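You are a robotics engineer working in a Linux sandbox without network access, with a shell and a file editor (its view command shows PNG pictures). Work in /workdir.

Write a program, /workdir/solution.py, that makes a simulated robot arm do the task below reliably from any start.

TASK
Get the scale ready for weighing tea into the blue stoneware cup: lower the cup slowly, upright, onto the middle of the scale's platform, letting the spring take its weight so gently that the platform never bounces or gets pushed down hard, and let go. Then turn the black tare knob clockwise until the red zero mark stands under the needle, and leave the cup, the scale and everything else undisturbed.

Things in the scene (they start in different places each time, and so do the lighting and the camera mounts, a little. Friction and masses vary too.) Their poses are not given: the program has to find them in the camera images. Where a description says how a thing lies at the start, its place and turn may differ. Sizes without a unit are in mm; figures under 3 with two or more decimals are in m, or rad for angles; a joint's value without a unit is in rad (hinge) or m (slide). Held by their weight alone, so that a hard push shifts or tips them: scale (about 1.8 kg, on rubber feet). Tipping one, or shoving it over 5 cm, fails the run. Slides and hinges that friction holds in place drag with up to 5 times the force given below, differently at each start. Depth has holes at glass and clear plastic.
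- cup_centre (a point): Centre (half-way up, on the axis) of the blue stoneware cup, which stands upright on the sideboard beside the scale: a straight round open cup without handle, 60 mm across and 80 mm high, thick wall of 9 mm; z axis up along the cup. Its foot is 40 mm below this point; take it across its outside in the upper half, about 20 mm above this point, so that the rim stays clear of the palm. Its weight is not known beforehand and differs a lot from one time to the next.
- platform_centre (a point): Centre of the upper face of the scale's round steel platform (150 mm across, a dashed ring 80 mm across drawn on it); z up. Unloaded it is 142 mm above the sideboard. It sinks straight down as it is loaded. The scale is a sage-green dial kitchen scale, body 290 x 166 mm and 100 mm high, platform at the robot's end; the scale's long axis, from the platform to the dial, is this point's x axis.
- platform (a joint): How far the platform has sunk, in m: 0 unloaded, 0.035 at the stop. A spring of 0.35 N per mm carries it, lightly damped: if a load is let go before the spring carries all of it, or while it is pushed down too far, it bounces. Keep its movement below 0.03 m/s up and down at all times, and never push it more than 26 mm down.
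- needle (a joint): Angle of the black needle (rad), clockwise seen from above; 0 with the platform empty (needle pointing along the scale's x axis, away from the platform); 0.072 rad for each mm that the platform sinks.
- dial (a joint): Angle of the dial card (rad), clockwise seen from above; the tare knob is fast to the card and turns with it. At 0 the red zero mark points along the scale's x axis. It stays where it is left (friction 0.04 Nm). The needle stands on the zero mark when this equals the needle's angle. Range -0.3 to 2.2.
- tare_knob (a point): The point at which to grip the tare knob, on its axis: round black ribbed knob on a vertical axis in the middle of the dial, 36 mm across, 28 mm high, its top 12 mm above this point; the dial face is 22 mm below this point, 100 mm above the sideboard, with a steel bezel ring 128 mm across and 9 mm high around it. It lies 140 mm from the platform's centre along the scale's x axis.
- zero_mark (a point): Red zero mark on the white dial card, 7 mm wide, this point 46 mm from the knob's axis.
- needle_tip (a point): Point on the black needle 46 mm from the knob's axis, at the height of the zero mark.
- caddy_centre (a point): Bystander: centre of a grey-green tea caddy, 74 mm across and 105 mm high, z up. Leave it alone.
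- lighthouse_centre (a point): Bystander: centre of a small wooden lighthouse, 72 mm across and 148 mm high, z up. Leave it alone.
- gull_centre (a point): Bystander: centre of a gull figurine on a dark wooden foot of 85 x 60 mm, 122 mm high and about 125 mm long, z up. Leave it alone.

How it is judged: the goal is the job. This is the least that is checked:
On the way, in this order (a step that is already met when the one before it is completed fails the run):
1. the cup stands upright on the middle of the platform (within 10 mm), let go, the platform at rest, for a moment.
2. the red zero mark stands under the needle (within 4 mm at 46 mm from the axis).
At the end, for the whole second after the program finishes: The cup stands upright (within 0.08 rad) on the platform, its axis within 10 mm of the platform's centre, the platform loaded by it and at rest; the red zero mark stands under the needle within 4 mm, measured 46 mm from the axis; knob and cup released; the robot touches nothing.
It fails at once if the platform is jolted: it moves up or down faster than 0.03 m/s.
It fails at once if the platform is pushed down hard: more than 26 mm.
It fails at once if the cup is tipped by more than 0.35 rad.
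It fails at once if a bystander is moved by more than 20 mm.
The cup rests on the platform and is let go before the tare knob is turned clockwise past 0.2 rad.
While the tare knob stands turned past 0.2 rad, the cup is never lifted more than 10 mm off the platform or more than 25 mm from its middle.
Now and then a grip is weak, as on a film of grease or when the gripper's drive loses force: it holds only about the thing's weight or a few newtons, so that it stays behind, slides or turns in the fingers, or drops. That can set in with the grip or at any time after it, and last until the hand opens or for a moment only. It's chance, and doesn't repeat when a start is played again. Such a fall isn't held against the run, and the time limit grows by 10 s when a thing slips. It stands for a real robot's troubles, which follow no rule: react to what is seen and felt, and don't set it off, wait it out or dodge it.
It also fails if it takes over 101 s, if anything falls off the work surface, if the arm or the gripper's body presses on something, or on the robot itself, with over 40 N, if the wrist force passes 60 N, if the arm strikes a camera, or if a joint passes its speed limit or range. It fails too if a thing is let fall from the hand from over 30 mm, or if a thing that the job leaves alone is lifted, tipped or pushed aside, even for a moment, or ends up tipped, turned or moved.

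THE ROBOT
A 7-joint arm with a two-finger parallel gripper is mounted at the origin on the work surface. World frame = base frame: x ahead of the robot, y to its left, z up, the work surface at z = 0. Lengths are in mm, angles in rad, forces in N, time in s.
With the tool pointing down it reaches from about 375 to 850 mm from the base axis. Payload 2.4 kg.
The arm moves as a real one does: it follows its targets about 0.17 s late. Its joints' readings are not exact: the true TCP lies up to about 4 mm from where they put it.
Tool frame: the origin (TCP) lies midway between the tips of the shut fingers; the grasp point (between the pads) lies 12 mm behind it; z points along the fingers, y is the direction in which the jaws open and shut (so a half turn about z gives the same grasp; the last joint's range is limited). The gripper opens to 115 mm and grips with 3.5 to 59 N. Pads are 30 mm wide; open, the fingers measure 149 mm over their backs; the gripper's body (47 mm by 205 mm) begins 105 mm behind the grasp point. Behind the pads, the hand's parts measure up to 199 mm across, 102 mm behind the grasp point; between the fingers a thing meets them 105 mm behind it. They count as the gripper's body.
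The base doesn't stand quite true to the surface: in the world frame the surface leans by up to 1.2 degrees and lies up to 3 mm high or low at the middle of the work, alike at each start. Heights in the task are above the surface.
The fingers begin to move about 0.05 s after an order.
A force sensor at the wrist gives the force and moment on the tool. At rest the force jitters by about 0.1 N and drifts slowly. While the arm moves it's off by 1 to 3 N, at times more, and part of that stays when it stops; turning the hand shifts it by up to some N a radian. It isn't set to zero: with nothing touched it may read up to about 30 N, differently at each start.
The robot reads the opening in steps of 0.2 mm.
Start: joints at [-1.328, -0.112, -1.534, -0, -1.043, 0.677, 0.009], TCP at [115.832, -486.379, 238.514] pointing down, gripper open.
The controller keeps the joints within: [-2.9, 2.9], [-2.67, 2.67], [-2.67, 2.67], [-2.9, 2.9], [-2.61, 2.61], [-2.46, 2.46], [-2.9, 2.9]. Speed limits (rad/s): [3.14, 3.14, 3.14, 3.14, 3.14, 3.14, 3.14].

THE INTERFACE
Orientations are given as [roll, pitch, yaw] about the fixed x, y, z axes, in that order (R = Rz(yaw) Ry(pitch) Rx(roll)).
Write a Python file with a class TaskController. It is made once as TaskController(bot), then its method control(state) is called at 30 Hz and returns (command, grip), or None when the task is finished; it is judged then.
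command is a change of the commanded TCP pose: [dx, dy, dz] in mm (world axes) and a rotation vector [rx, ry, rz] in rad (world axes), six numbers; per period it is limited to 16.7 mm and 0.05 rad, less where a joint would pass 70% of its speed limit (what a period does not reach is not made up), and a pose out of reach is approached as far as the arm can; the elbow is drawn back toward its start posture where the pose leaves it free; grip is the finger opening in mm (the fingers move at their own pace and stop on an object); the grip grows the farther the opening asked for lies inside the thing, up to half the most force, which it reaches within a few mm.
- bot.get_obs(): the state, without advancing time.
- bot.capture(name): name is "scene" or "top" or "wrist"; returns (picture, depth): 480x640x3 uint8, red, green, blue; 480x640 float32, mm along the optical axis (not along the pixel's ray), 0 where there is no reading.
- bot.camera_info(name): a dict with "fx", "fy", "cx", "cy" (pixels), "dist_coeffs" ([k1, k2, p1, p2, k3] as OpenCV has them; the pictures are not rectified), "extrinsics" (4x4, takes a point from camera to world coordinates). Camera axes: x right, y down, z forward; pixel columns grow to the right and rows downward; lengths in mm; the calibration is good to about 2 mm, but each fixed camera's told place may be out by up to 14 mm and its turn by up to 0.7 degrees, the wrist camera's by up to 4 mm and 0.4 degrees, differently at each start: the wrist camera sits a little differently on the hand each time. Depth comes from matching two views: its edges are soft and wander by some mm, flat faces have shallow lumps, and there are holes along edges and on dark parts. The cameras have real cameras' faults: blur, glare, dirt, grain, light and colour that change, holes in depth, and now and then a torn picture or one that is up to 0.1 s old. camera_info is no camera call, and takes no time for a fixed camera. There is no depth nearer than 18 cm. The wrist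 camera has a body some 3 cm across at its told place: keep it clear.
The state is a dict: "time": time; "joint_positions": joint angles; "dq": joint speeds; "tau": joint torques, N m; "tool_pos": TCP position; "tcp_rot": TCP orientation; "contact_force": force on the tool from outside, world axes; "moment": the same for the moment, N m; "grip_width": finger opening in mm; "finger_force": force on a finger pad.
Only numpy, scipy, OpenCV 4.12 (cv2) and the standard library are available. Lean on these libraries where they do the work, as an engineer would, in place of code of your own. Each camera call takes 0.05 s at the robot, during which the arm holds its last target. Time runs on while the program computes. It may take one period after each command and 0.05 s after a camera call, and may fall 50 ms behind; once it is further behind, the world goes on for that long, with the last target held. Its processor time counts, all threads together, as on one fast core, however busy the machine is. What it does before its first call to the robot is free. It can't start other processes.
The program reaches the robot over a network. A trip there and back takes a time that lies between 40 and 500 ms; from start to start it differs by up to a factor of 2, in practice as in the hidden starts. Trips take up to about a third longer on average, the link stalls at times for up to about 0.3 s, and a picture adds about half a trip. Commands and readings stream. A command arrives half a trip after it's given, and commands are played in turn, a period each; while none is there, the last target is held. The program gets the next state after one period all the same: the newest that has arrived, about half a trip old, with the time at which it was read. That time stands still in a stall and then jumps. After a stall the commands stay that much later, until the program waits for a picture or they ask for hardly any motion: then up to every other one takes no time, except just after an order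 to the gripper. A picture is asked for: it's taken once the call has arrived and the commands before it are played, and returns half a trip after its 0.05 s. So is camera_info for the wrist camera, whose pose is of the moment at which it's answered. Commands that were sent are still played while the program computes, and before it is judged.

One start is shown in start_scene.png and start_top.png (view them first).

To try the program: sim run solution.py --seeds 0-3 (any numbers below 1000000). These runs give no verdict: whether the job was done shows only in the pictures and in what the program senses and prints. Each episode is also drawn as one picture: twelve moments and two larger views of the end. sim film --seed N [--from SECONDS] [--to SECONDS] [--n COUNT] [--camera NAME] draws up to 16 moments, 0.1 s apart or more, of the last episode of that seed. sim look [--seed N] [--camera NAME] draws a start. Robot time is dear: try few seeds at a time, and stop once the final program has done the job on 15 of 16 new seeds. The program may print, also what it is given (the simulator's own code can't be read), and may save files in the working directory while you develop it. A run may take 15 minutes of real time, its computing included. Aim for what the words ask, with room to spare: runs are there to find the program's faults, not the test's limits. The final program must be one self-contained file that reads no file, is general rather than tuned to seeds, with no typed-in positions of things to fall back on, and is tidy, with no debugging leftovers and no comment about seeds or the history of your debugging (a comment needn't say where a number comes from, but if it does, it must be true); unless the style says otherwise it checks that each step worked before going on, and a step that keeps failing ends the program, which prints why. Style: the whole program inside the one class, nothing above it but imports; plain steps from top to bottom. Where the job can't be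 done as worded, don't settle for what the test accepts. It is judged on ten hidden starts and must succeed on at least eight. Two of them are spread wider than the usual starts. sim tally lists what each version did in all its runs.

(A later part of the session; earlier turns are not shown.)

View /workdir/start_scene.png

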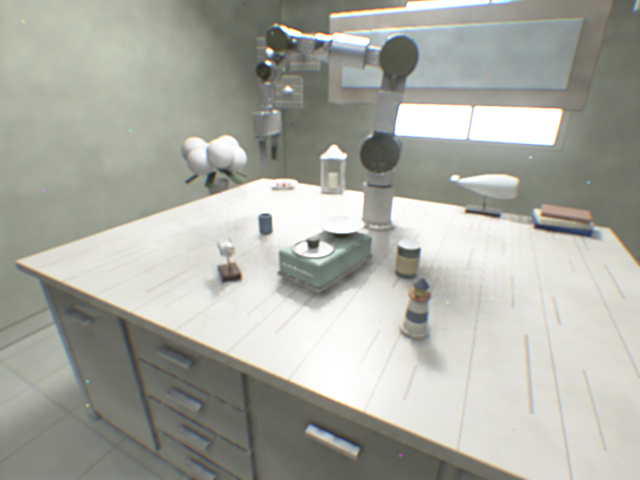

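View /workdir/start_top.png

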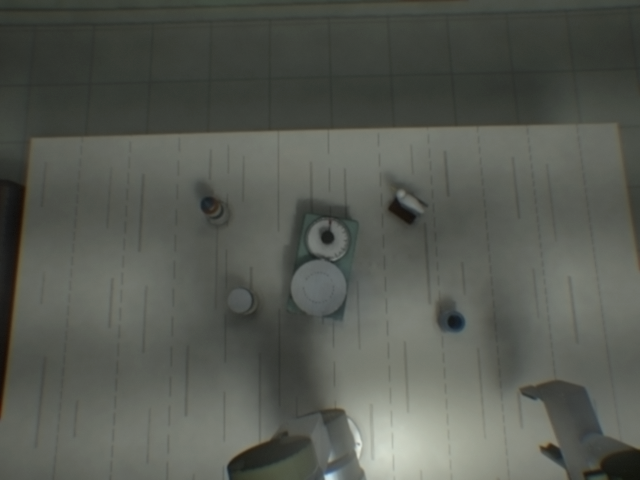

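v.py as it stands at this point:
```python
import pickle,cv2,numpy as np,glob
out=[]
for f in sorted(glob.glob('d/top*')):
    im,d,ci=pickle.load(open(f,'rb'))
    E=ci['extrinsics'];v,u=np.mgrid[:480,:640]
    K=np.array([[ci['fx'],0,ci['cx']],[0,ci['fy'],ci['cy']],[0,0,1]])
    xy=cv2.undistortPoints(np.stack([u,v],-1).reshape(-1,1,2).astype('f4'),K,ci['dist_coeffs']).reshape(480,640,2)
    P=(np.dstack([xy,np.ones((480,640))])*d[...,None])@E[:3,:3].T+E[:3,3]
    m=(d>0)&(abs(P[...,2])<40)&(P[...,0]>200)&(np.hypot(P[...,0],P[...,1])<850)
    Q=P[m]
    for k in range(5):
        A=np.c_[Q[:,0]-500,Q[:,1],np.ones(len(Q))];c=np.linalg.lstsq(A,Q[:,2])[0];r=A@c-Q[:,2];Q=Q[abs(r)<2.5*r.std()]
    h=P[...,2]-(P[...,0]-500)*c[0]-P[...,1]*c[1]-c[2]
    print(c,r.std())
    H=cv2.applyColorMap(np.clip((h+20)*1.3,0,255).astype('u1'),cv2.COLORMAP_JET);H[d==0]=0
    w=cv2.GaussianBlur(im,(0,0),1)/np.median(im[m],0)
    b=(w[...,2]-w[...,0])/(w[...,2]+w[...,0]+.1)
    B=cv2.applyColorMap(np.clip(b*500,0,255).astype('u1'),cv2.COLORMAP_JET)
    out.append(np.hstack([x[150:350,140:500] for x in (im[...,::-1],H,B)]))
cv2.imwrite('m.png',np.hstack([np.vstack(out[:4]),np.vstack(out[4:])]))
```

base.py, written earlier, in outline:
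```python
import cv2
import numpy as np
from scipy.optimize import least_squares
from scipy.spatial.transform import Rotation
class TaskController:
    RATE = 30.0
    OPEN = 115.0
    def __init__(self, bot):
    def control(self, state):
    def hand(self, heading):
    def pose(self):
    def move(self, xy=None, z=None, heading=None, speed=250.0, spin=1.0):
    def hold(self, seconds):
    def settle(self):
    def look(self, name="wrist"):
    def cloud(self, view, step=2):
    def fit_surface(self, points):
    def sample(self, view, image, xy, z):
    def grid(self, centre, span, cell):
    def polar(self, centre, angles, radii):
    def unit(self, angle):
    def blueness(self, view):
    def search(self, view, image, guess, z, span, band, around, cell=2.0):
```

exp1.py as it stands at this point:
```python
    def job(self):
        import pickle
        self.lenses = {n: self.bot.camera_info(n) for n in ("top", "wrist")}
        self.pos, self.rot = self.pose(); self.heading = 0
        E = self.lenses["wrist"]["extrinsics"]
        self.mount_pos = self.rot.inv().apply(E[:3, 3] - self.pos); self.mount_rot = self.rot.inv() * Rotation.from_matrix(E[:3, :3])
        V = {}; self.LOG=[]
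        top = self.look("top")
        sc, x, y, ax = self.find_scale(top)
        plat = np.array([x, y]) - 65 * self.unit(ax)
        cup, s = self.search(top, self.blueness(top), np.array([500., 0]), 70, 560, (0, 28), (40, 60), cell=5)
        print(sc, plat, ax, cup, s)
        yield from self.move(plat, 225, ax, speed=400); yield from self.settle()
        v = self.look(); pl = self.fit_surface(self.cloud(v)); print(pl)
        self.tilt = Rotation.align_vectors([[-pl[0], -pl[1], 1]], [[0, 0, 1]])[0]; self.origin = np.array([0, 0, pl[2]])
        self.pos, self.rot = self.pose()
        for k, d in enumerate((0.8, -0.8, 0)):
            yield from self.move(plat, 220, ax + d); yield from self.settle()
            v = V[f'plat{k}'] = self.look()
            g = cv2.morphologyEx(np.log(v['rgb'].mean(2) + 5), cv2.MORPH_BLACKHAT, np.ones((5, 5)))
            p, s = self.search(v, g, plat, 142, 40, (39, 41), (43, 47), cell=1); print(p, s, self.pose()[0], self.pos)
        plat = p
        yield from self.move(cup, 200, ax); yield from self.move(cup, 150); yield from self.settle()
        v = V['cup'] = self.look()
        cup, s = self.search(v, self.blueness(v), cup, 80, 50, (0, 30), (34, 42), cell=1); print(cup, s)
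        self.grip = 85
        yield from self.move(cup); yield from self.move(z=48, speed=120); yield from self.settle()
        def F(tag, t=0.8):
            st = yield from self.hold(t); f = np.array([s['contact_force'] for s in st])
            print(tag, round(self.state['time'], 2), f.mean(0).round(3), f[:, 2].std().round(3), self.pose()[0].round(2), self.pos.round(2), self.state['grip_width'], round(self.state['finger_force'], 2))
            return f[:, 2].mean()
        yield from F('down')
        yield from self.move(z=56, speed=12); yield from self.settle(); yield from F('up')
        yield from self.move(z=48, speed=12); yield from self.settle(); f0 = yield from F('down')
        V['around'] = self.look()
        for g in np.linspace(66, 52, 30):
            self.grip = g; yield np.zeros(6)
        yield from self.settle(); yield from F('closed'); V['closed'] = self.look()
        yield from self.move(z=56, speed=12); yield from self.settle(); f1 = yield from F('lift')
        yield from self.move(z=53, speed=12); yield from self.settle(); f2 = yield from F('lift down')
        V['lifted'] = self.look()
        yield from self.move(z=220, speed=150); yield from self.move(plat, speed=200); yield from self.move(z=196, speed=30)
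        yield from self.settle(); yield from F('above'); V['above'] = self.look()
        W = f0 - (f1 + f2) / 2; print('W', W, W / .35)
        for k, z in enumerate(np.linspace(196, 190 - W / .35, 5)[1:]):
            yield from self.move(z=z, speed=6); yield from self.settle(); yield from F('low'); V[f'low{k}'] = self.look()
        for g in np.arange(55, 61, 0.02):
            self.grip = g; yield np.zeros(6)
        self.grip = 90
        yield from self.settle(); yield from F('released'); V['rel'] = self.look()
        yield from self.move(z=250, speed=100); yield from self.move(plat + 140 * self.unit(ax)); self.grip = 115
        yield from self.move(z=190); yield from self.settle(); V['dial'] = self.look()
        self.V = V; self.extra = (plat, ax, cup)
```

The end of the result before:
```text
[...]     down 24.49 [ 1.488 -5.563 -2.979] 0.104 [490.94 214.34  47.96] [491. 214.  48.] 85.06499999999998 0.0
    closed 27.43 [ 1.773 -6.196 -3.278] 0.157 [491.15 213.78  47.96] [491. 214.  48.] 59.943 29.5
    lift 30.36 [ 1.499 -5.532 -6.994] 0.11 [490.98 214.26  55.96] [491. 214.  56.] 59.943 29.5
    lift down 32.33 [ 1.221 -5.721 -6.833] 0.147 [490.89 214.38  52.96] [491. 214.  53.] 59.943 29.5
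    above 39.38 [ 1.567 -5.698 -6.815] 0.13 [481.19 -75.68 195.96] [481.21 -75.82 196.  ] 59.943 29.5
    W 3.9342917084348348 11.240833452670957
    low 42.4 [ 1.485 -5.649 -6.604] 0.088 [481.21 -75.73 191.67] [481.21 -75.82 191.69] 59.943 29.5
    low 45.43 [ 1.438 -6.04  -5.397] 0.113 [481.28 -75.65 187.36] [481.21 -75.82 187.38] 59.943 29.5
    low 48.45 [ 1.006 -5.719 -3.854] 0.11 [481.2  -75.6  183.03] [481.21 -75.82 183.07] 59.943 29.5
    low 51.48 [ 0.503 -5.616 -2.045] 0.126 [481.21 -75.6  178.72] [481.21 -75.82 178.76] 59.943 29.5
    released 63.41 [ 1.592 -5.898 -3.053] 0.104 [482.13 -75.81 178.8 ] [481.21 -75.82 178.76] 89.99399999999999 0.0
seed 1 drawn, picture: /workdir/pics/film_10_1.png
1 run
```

```bash
cd /workdir; ls -la d/exp.pk; cat > tail1.py <<'E'

import pickle
_Base = TaskController
class TaskController(_Base):
    def control(self, state):
        r = super().control(state)
        if not hasattr(self, 'L'): self.L = []
        self.L.append((state, self.grip, self.pos.copy()))
        if r is None:
            pickle.dump((self.extra, self.L), open('d/exp.pk', 'wb'))
            for k, v in self.V.items(): pickle.dump(dict(v, rgb=v['rgb'].astype('u1')), open(f'd/v_{k}.pk', 'wb'))
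        return r
E
sed -i 's/190 - W \/ .35, 5/191.5 - W \/ .35, 4/' exp1.py; cat base.py exp1.py tail1.py > dev.py; sim run dev.py --seeds 2
```

```text
-rw-r--r-- 1 agent agent 67108864 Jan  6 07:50 d/exp.pk
seed 2: ran (69.78 s, 0.4 s of it while the program computed)
  peaks (forces smoothed over 0.04 s; joint_speed as a share of its limit): {'wrist_N': 6.91, 'joint_speed': 0.31}
  printed:
    0.7879359095193214 [532.42040595  81.5142599 ] -0.20943951023931956 [455. 370.] 0.30087888
    [ 0.00421843  0.00759294 -1.46872521]
    [520.42040595  79.5142599 ] 0.2957106 [532.4737533   81.4683787  220.09036286] [532.42040595  81.5142599  220.        ]
    [518.42040595  83.5142599 ] 0.16424559 [532.44677059  81.46194183 219.82921358] [532.42040595  81.5142599  220.        ]
    [518.42040595  81.5142599 ] 0.24258181 [532.58111954  81.64106099 219.81071903] [532.42040595  81.5142599  220.        ]
    [445. 361.] 0.31180212
    down 20.21 [ -0.217  -2.195 -10.605] 0.137 [445.21 360.91  48.01] [445. 361.  48.] 85.06499999999998 0.0
    up 22.85 [ -0.097  -2.501 -10.524] 0.108 [444.98 361.02  56.  ] [445. 361.  56.] 85.06499999999998 0.0
    down 25.52 [ -0.079  -2.401 -10.34 ] 0.139 [445.01 361.    47.99] [445. 361.  48.] 85.06499999999998 0.0
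    closed 28.5 [ -0.321  -1.803 -10.669] 0.153 [445.13 361.3   48.01] [445. 361.  48.] 59.307 29.49
    lift 31.52 [ -0.252  -2.398 -15.934] 0.111 [444.95 360.8   55.97] [445. 361.  56.] 59.307 29.5
    lift down 33.52 [ -0.382  -2.345 -15.85 ] 0.131 [445.14 360.91  53.  ] [445. 361.  53.] 59.307 29.5
    above 40.67 [ -0.335  -2.545 -16.034] 0.13 [518.36  81.64 195.97] [518.42  81.51 196.  ] 59.307 29.5
    W 5.5520504758350135 15.863001359528612
    low 44.38 [ -0.435  -2.451 -15.426] 0.147 [518.44  81.38 189.22] [518.42  81.51 189.21] 59.307 29.5
    low 48.08 [ -0.58   -2.084 -13.238] 0.108 [518.46  81.37 182.42] [518.42  81.51 182.42] 59.307 29.5
    low 51.77 [ -0.997  -2.321 -10.735] 0.139 [518.4   81.43 175.63] [518.42  81.51 175.64] 59.307 29.49
    released 63.77 [ -0.262  -2.274 -10.504] 0.156 [519.2   81.58 175.81] [518.42  81.51 175.64] 89.99399999999999 0.0
seed 2 drawn, picture: /workdir/pics/film_11_2.png
1 run
```

```bash
cd /workdir; cat > plot.py <<'E'
import cv2,numpy as np
def plot(t,series,fn='m.png',W=1800,H=190):
    rows=[]
    for name,y in series:
        im=np.full((H,W,3),255,'u1');y=np.asarray(y,float);lo,hi=np.nanmin(y),np.nanmax(y)+1e-6
        X=lambda a:(a-t[0])/(t[-1]-t[0])*(W-1)
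        for s in range(int(t[0])+1,int(t[-1])+1):
            cv2.line(im,(int(X(s)),0),(int(X(s)),H),(225,225,225))
            if s%2==0: cv2.putText(im,str(s),(int(X(s)),H-3),0,.35,(0,0,0))
        cv2.polylines(im,[np.c_[X(t),(H-6)-(y-lo)/(hi-lo)*(H-12)].astype('i4')],False,(200,0,0))
        cv2.putText(im,f'{name} {lo:.2f}..{hi:.2f}',(5,15),0,.5,(0,0,255));cv2.line(im,(0,0),(W,0),(0,0,0));rows.append(im)
    cv2.imwrite(fn,np.vstack(rows))
E
cat > v.py <<'E'
import pickle,cv2,numpy as np
from plot import plot
ex,L=pickle.load(open('d/exp.pk','rb'))
g=lambda k:np.array([s[k] for s,_,_ in L])
t=g('time');m=(t>18)&(t<64);F=g('contact_force');z=g('tool_pos')[:,2]
fz=F[:,2]+np.where(t>29.2,0,0)
plot(t[m],[('fz',fz[m]),('fx',F[m,0]),('z',z[m]),('vz',np.clip(np.gradient(z)*30,-20,20)[m]),('ff',g('finger_force')[m]),('w',np.clip(g('grip_width'),58,62)[m]),('tau2',g('tau')[m,2])])
for (s,gr,p) in [l for l in L if 52<l[0]['time']<62.5][::4]: print(round(s['time'],2),round(gr,2),round(s['grip_width'],2),round(s['finger_force'],2),s['contact_force'].round(2))
ims=[pickle.load(open(f'd/v_{k}.pk','rb'))['rgb'][...,::-1] for k in 'plat0 cup around lifted above low0 low2 rel dial'.split()]
cv2.imwrite('m2.png',np.vstack([np.hstack(ims[i:i+3]) for i in (0,3,6)]))
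E
python3 v.py
```

View /workdir/m.png

View /workdir/m2.png

```text
52.2 55.02 59.31 29.49 [ -1.14  -2.36 -10.57]
52.33 55.1 59.31 29.49 [ -1.31  -2.34 -10.78]
52.47 55.18 59.31 29.49 [ -0.93  -2.35 -10.7 ]
52.6 55.26 59.31 29.49 [ -1.26  -2.32 -10.62]
52.73 55.34 59.31 29.49 [ -0.89  -2.53 -10.68]
52.87 55.42 59.31 29.49 [ -1.26  -2.21 -10.7 ]
52.99 55.5 59.31 29.49 [ -1.03  -2.31 -10.67]
53.13 55.58 59.31 29.49 [ -0.9   -2.19 -10.46]
53.27 55.66 59.31 29.49 [ -0.96  -2.17 -10.72]
53.4 55.74 59.31 29.49 [ -1.02  -2.34 -10.75]
53.53 55.82 59.31 29.49 [ -0.99  -2.26 -10.73]
53.67 55.9 59.31 29.49 [ -1.04  -2.26 -10.8 ]
53.8 55.98 59.31 29.49 [ -0.92  -2.08 -10.7 ]
53.93 56.06 59.31 29.49 [ -1.03  -2.51 -10.84]
54.07 56.14 59.31 29.49 [ -0.95  -2.19 -11.  ]
54.2 56.22 59.31 29.49 [ -1.02  -2.36 -10.8 ]
54.33 56.3 59.31 29.49 [ -1.05  -2.29 -10.73]
54.47 56.38 59.31 29.49 [ -1.06  -2.2  -10.63]
54.6 56.46 59.31 29.49 [ -1.08  -2.25 -10.73]
54.73 56.54 59.31 29.49 [ -0.84  -2.24 -10.67]
54.87 56.62 59.31 29.49 [ -1.04  -2.34 -10.7 ]
55.0 56.7 59.31 29.49 [ -0.86  -2.2  -10.56]
55.13 56.78 59.31 29.49 [ -0.86  -2.2  -10.71]
55.27 56.86 59.31 29.49 [ -0.89  -2.09 -10.99]
55.4 56.94 59.31 29.49 [ -1.12  -2.3  -10.64]
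55.52 57.02 59.31 29.49 [ -1.18  -2.12 -10.89]
55.67 57.1 59.31 29.49 [ -0.76  -2.4  -10.73]
55.79 57.18 59.31 29.49 [ -1.17  -2.14 -10.81]
55.93 57.26 59.31 29.49 [ -1.11  -2.34 -10.65]
56.07 57.34 59.31 29.49 [ -1.11  -2.34 -10.85]
56.19 57.42 59.31 29.49 [ -1.08  -2.42 -10.82]
56.33 57.5 59.31 29.49 [ -1.16  -2.23 -10.83]
56.47 57.58 59.31 29.49 [ -1.18  -2.23 -10.95]
56.6 57.66 59.31 29.49 [ -1.06  -2.46 -10.76]
56.73 57.74 59.31 29.49 [ -0.98  -2.26 -10.52]
56.86 57.82 59.31 29.49 [ -0.99  -2.29 -10.84]
57.0 57.9 59.31 29.49 [ -1.07  -2.41 -10.73]
57.13 57.98 59.31 29.49 [ -1.13  -2.48 -10.79]
57.26 58.06 59.31 29.49 [ -1.17  -2.24 -10.63]
57.4 58.14 59.31 29.49 [ -1.07  -2.35 -10.71]
57.53 58.22 59.31 29.49 [ -1.11  -2.13 -10.94]
57.66 58.3 59.31 29.49 [ -1.06  -2.23 -11.02]
57.8 58.38 59.31 29.49 [ -1.04  -2.23 -10.82]
57.93 58.46 59.31 29.49 [ -1.08  -2.31 -10.73]
58.07 58.54 59.31 29.49 [ -1.08  -2.57 -10.73]
58.2 58.62 59.31 29.49 [ -1.15  -2.23 -10.83]
58.33 58.7 59.31 29.49 [ -0.99  -2.11 -10.79]
58.47 58.78 59.31 29.04 [ -1.1   -2.28 -10.82]
58.6 58.86 59.31 27.05 [ -1.21  -2.18 -10.61]
58.73 58.94 59.31 25.03 [ -1.29  -2.33 -10.84]
58.87 59.02 59.31 23.04 [ -1.18  -2.38 -10.66]
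59.0 59.1 59.47 21.09 [ -1.08  -2.37 -10.74]
59.13 59.18 59.47 19.18 [ -1.23  -2.17 -10.74]
59.26 59.26 59.47 17.41 [ -1.11  -2.29 -10.7 ]
59.4 59.34 59.47 15.47 [ -0.98  -2.18 -10.79]
59.53 59.42 59.47 13.68 [ -1.19  -2.11 -10.64]
59.67 59.5 59.62 11.95 [ -1.15  -2.36 -10.72]
59.8 59.58 59.62 10.28 [ -1.06  -2.37 -10.53]
59.93 59.66 59.62 8.68 [ -1.19  -2.34 -10.62]
60.06 59.74 59.78 7.25 [ -1.15  -2.29 -10.84]
60.2 59.82 59.78 5.71 [ -1.23  -2.23 -10.8 ]
60.33 59.9 59.78 4.37 [ -1.19  -2.33 -10.98]
60.47 59.98 59.78 3.15 [ -1.16  -2.33 -10.66]
60.6 60.06 59.94 2.06 [ -0.89  -2.22 -10.71]
60.73 60.14 59.94 1.16 [ -1.13  -2.29 -10.81]
60.87 60.22 60.1 0.5 [ -1.22  -2.34 -10.63]
61.0 60.3 60.1 0.2 [ -0.91  -2.53 -10.84]
61.13 60.38 60.1 0.2 [ -0.84  -2.62 -10.85]
61.26 60.46 60.26 0.18 [ -0.76  -2.28 -10.97]
61.4 60.54 60.26 0.18 [ -0.83  -2.58 -10.87]
61.53 60.62 60.42 0.13 [ -0.56  -2.49 -10.69]
61.67 60.7 60.42 0.1 [ -0.34  -2.41 -10.97]
61.8 60.78 60.58 0.06 [ -0.58  -2.24 -10.8 ]
61.93 60.86 60.58 0.02 [ -0.34  -2.12 -10.67]
62.07 60.94 60.74 0.0 [ -0.18  -2.25 -10.55]
62.2 90 60.74 0.0 [ -0.31  -1.89 -10.46]
62.33 90 60.9 0.0 [ -0.19  -2.22 -10.64]
62.47 90 61.37 0.0 [ -0.2   -2.29 -10.61]
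```

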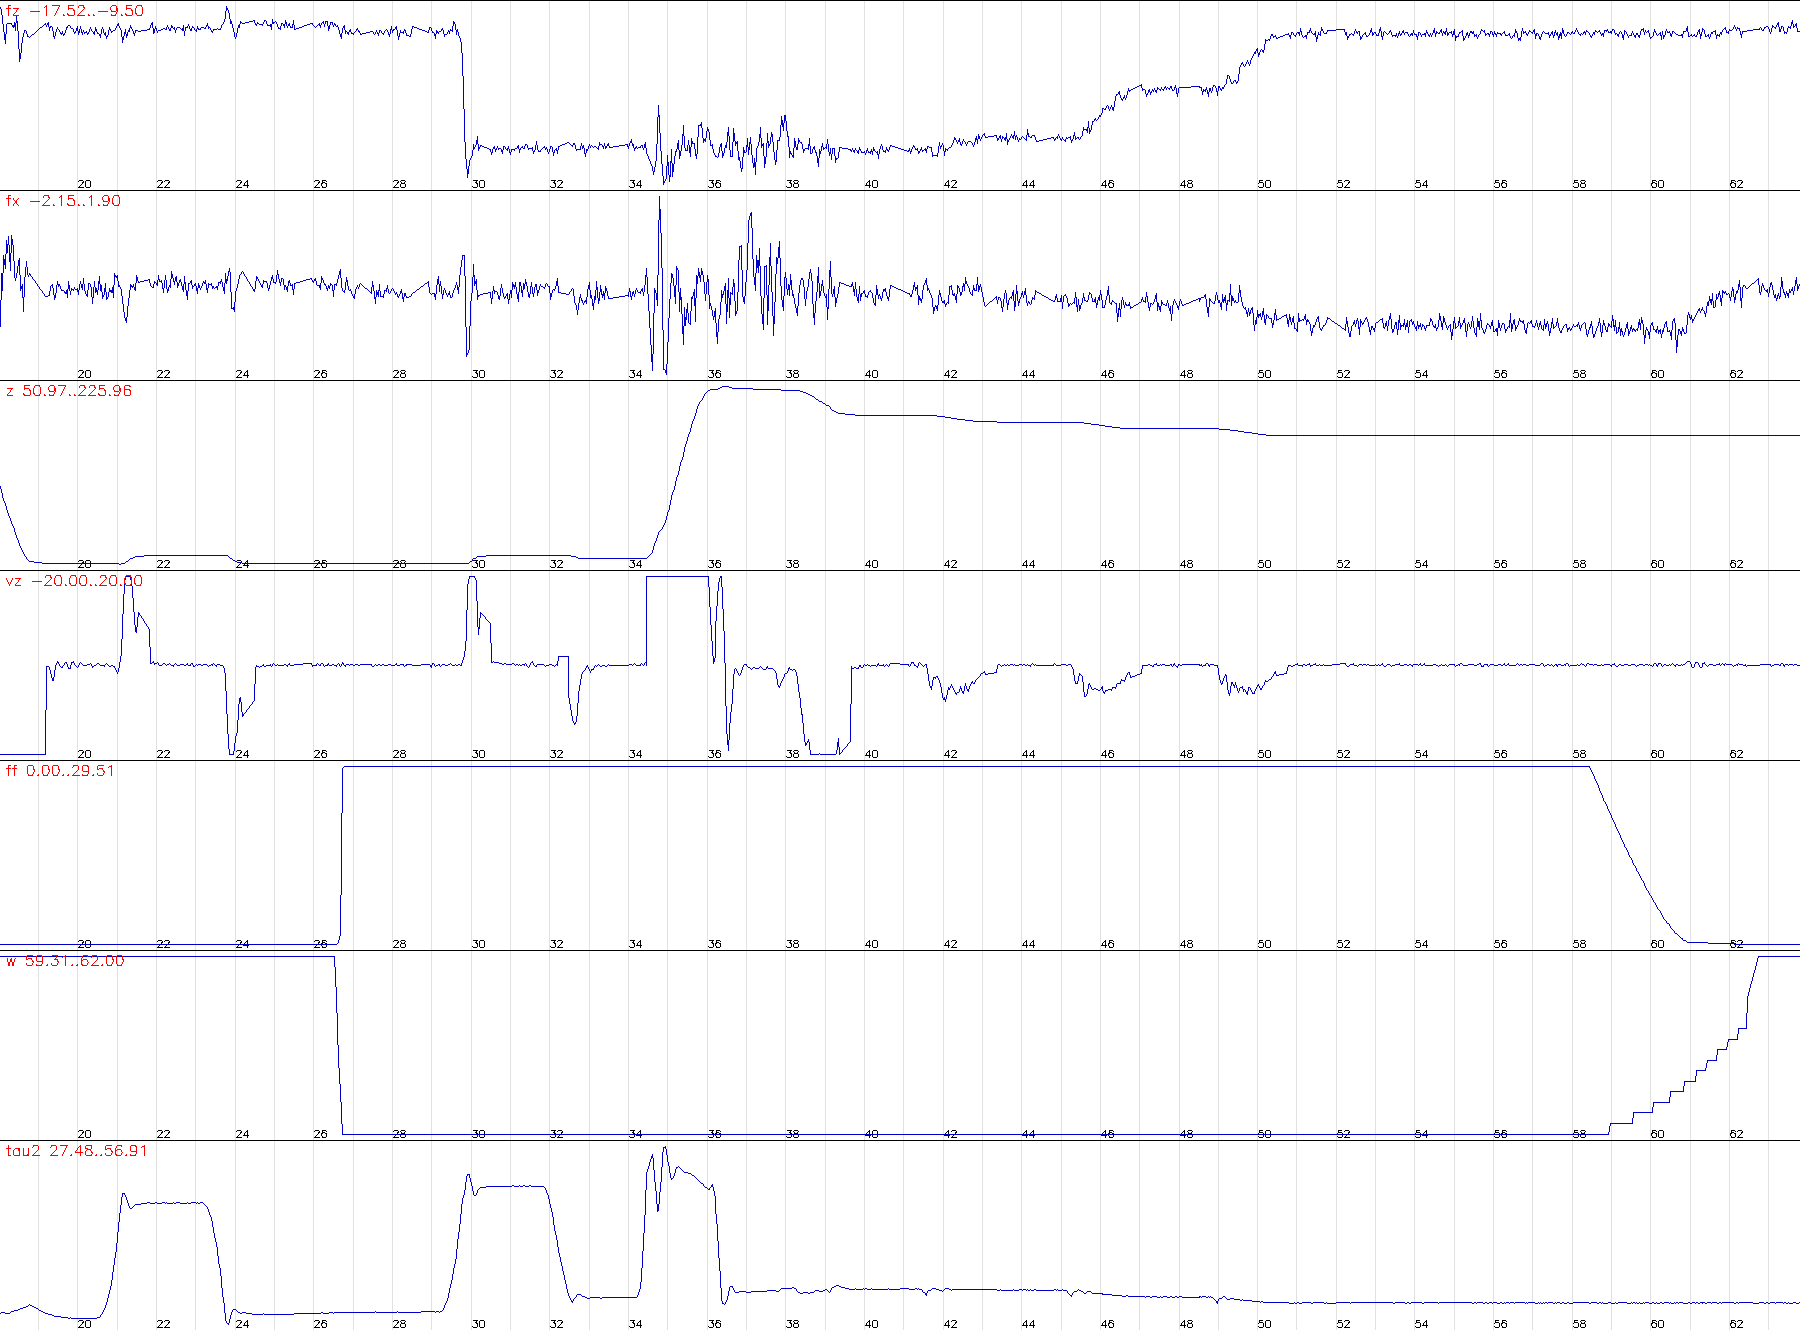

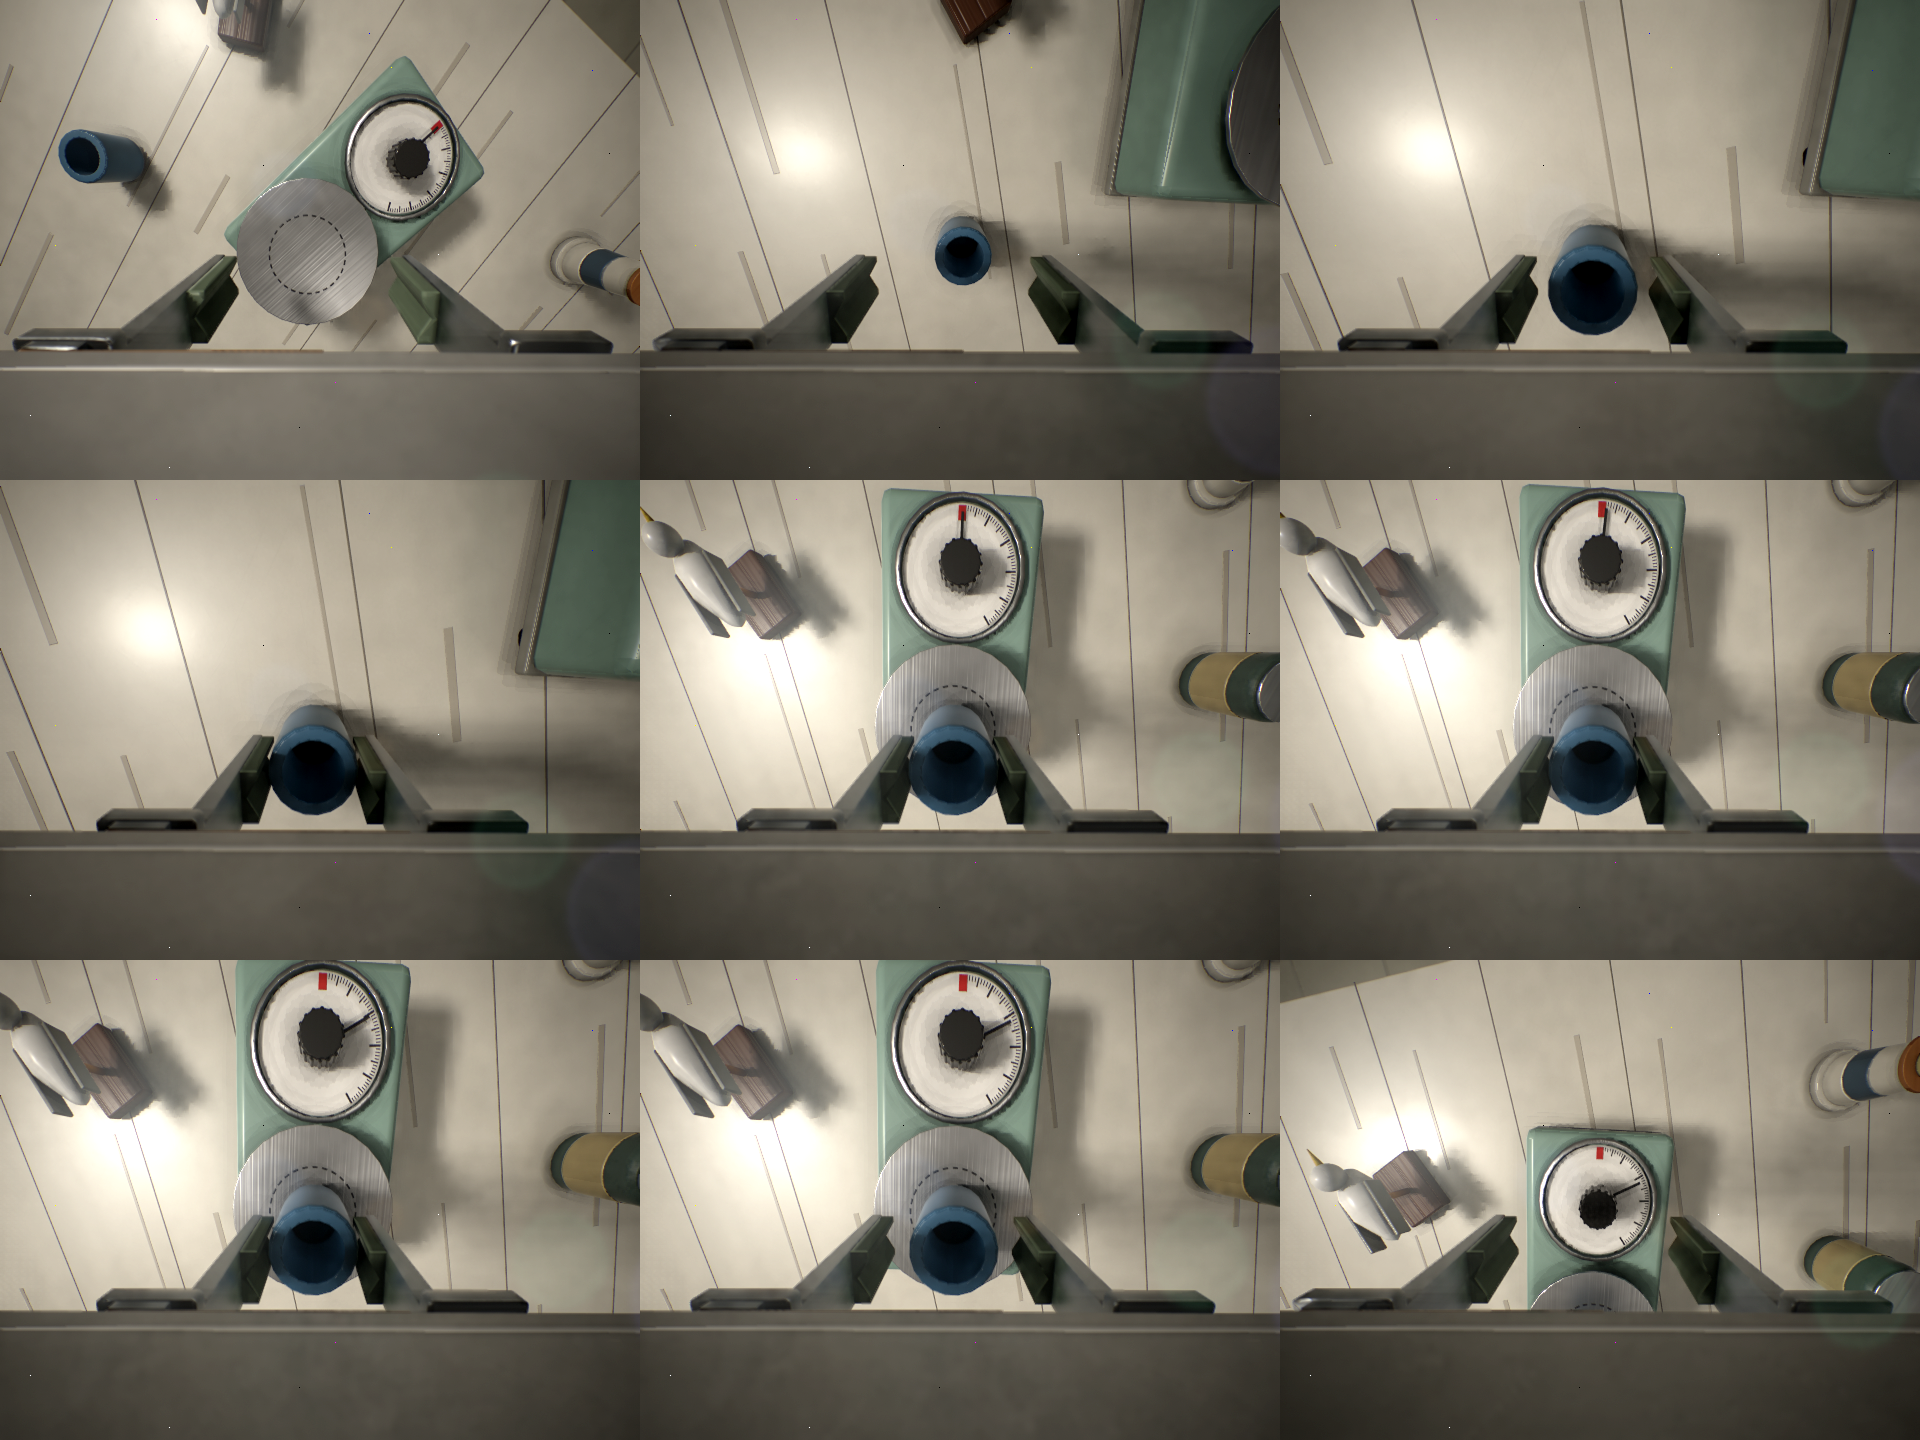

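```bash
cd /workdir; cat > t.py <<'E'
import pickle,cv2,numpy as np
from scipy.optimize import least_squares
from scipy import ndimage
from base import TaskController
np.set_printoptions(precision=2,suppress=True)
class T(TaskController):
    def job(s): yield
    def fit_circle(self, view, image, centre, z, radius, angles, edge=True, free=False):
        for window in (6, 3):
            xy = self.polar(centre, angles, radius + np.arange(-window, window + .1, 0.2))
            response = ndimage.gaussian_filter1d(self.sample(view, image, xy, z), 3, axis=1, order=int(edge))
            strength = response.max(1)
            points = xy[np.arange(len(xy)), response.argmax(1)][strength > 0.4 * np.percentile(strength, 75)]
            fit = least_squares(lambda c: np.linalg.norm(points - c[:2], axis=1) - (c[2] if free else radius), np.r_[centre,radius], loss="cauchy", f_scale=0.8)
            centre = fit.x[:2]
        return fit.x, round(np.sum(abs(fit.fun) < 1.2) / len(angles),2)
c=T(None)
(plat,ax,cup),L=pickle.load(open('d/exp.pk','rb'))
def V(k):
    v=pickle.load(open(f'd/v_{k}.pk','rb'));v['rgb']=v['rgb'].astype('f4');return v
def far(v,p,w): 
    d=p-v['pos'][:2];return np.arctan2(d[1],d[0])+np.linspace(-w,w,90)
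for k in ('plat0','plat1','plat2'):
    v=V(k);g=cv2.morphologyEx(np.log(v['rgb'].mean(2)+5),cv2.MORPH_BLACKHAT,np.ones((5,5)))
    print(k,[c.fit_circle(v,g,plat,142,40,np.linspace(0,6.28,180),False,f) for f in (0,1)], c.fit_surface(c.cloud(v))@[*plat,1])
tiles=[]
for k,z,p in (('cup',80,cup),('around',80,cup),('closed',80,cup),('lifted',85,cup),('above',228,plat),('low2',207.6,plat),('rel',207.6,plat)):
    v=V(k);b=c.blueness(v);lg=np.log(v['rgb'][...,2]+5)
    print(k,[(lambda r:(r[0]-[*p,0],r[1]))(x) for x in [c.fit_circle(v,-b,p,z,30,far(v,p,w),True,f) for f,w in ((0,1.7),(1,1.7),(0,1.))]+[c.fit_circle(v,lg,p,z,21,far(v,p,3.14),True,1)]])
    tiles.append(c.sample(v,v['rgb'],c.grid(p,60,.4),z)[::-1,::-1,::-1])
t2=[]
for k in ('plat0','plat2','above','low0','low2','rel','dial'):
    v=V(k);lg=np.log(v['rgb'][...,0]+10)
    p,s=c.search(v,-lg,plat+140*c.unit(ax),134,20,(0,17),(22,30),1)
    r=[c.fit_circle(v,lg,p,134,18.3,far(v,p,1.7),True,f) for f in (0,1)];kn=r[0][0][:2]
    A=ax+np.arange(-2.3,.5,.005);out=[]
    for zz in (101,104,107):
        pr=c.sample(v,lg,c.polar(kn,A,np.arange(30,43.)),zz)
        rid=np.median(ndimage.grey_closing(pr,(41,1))-pr,1);rid=ndimage.gaussian_filter1d(rid,4);out.append(A[rid.argmax()])
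    print(k,p,round(s,2),r,np.linalg.norm(kn-plat).round(1),np.arctan2(*(kn-plat)[::-1]).round(3),np.round(out,3).tolist(),rid.max())
    im=c.sample(v,v['rgb'],c.grid(kn,60,.4),134).copy();cv2.circle(im,(150,150),46,(0,255,0));t2.append(im[::-1,::-1,::-1])
t3=[]
for k in ('plat0','plat2','above','low0','low2','rel','dial'):
    v=V(k);im=c.sample(v,v['rgb'],c.grid(kn,60,.4),102).copy()
    for r in (20,30,40,50):cv2.circle(im,(150,150),int(r/.4),(0,255,0))
    t3.append(im[::-1,::-1,::-1])
cv2.imwrite('m.png',np.vstack([np.hstack(x) for x in (tiles,t2,t3)]))
E
python3 t.py | sed 's/np.float64//g;s/array//g'
```

View /workdir/m.png

```text
plat0 [(([520.02,  79.09,  40.  ]), (0.58)), (([520.01,  79.04,  39.63]), (0.58))] -0.09158537206451767
plat1 [(([518.47,  83.64,  40.  ]), (0.62)), (([518.49,  83.65,  39.68]), (0.62))] -0.0005962315764429515
plat2 [(([518.25,  81.  ,  40.  ]), (0.59)), (([518.26,  80.97,  39.66]), (0.59))] -0.0433456616735837
cup [(([ 0.2 ,  0.15, 30.  ]), (0.72)), (([-2.1 ,  0.01, 28.23]), (1.0)), (([ 0.09,  0.09, 30.  ]), (1.0)), (([-2.89,  0.32, 19.84]), (0.38))]
around [(([ 0.65, -1.12, 30.  ]), (0.63)), (([-2.15, -0.68, 27.91]), (1.0)), (([ 0.5 , -1.21, 30.  ]), (1.0)), (([-2.72, -0.62, 19.77]), (0.53))]
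closed [(([ 0.62, -1.41, 30.  ]), (0.68)), (([-1.51, -0.64, 28.18]), (1.0)), (([ 0.53, -1.25, 30.  ]), (1.0)), (([-2.67, -0.66, 19.78]), (0.52))]
lifted [(([ 0.66, -1.79, 30.  ]), (0.7)), (([-1.48, -0.98, 28.18]), (1.0)), (([ 0.58, -1.62, 30.  ]), (1.0)), (([-2.71, -0.99, 19.79]), (0.51))]
above [(([ 0.31, -1.42, 30.  ]), (0.72)), (([-1.69, -0.77, 28.29]), (1.0)), (([ 0.22, -1.32, 30.  ]), (1.0)), (([-2.67, -0.61, 19.86]), (0.58))]
low2 [(([ 0.11, -1.52, 30.  ]), (0.74)), (([-1.95, -0.94, 28.26]), (1.0)), (([ 0.01, -1.51, 30.  ]), (1.0)), (([-2.88, -0.87, 19.87]), (0.57))]
rel [(([ 0.58, -1.68, 30.  ]), (0.63)), (([-1.96, -0.98, 27.99]), (1.0)), (([ 0.49, -1.57, 30.  ]), (1.0)), (([-2.53, -0.91, 19.8 ]), (0.69))]
plat0 [652.36  44.41] 1.32 [(([653.7 ,  43.81,  18.3 ]), (0.94)), (([654.16,  43.42,  17.81]), (0.98))] 140.4 -0.272 [-0.289, -0.274, -0.259] 1.110554
plat2 [651.36  44.41] 1.23 [(([651.67,  45.74,  18.3 ]), (0.97)), (([652.12,  45.49,  17.92]), (0.96))] 138.0 -0.262 [-0.269, -0.269, -0.264] 1.2218271
above [651.36  44.41] 1.2 [(([651.68,  45.58,  18.3 ]), (0.96)), (([652.19,  45.38,  17.84]), (0.97))] 138.0 -0.263 [-0.269, -0.264, -0.264] 1.2337114
low0 [650.36  44.41] 1.19 [(([651.36,  45.48,  18.3 ]), (0.96)), (([651.78,  45.34,  17.94]), (0.98))] 137.7 -0.265 [-0.329, -0.334, -0.334] 1.2216818
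low2 [650.36  44.41] 1.22 [(([651.21,  45.31,  18.3 ]), (0.93)), (([651.23,  45.31,  18.29]), (0.93))] 137.6 -0.266 [-1.259, -1.279, -1.299] 1.0523505
rel [650.36  44.41] 1.21 [(([651.22,  45.4 ,  18.3 ]), (0.92)), (([651.53,  45.37,  18.06]), (0.97))] 137.6 -0.266 [-1.319, -1.339, -1.359] 1.0674115
dial [654.36  46.41] 1.8 [(([654.94,  46.61,  18.3 ]), (0.92)), (([654.07,  46.84,  17.58]), (0.97))] 140.9 -0.25 [-1.409, -1.394, -1.374] 0.96938586
[ WARN:0@1.725] global loadsave.cpp:1063 imwrite_ Unsupported depth image for selected encoder is fallbacked to CV_8U.
```

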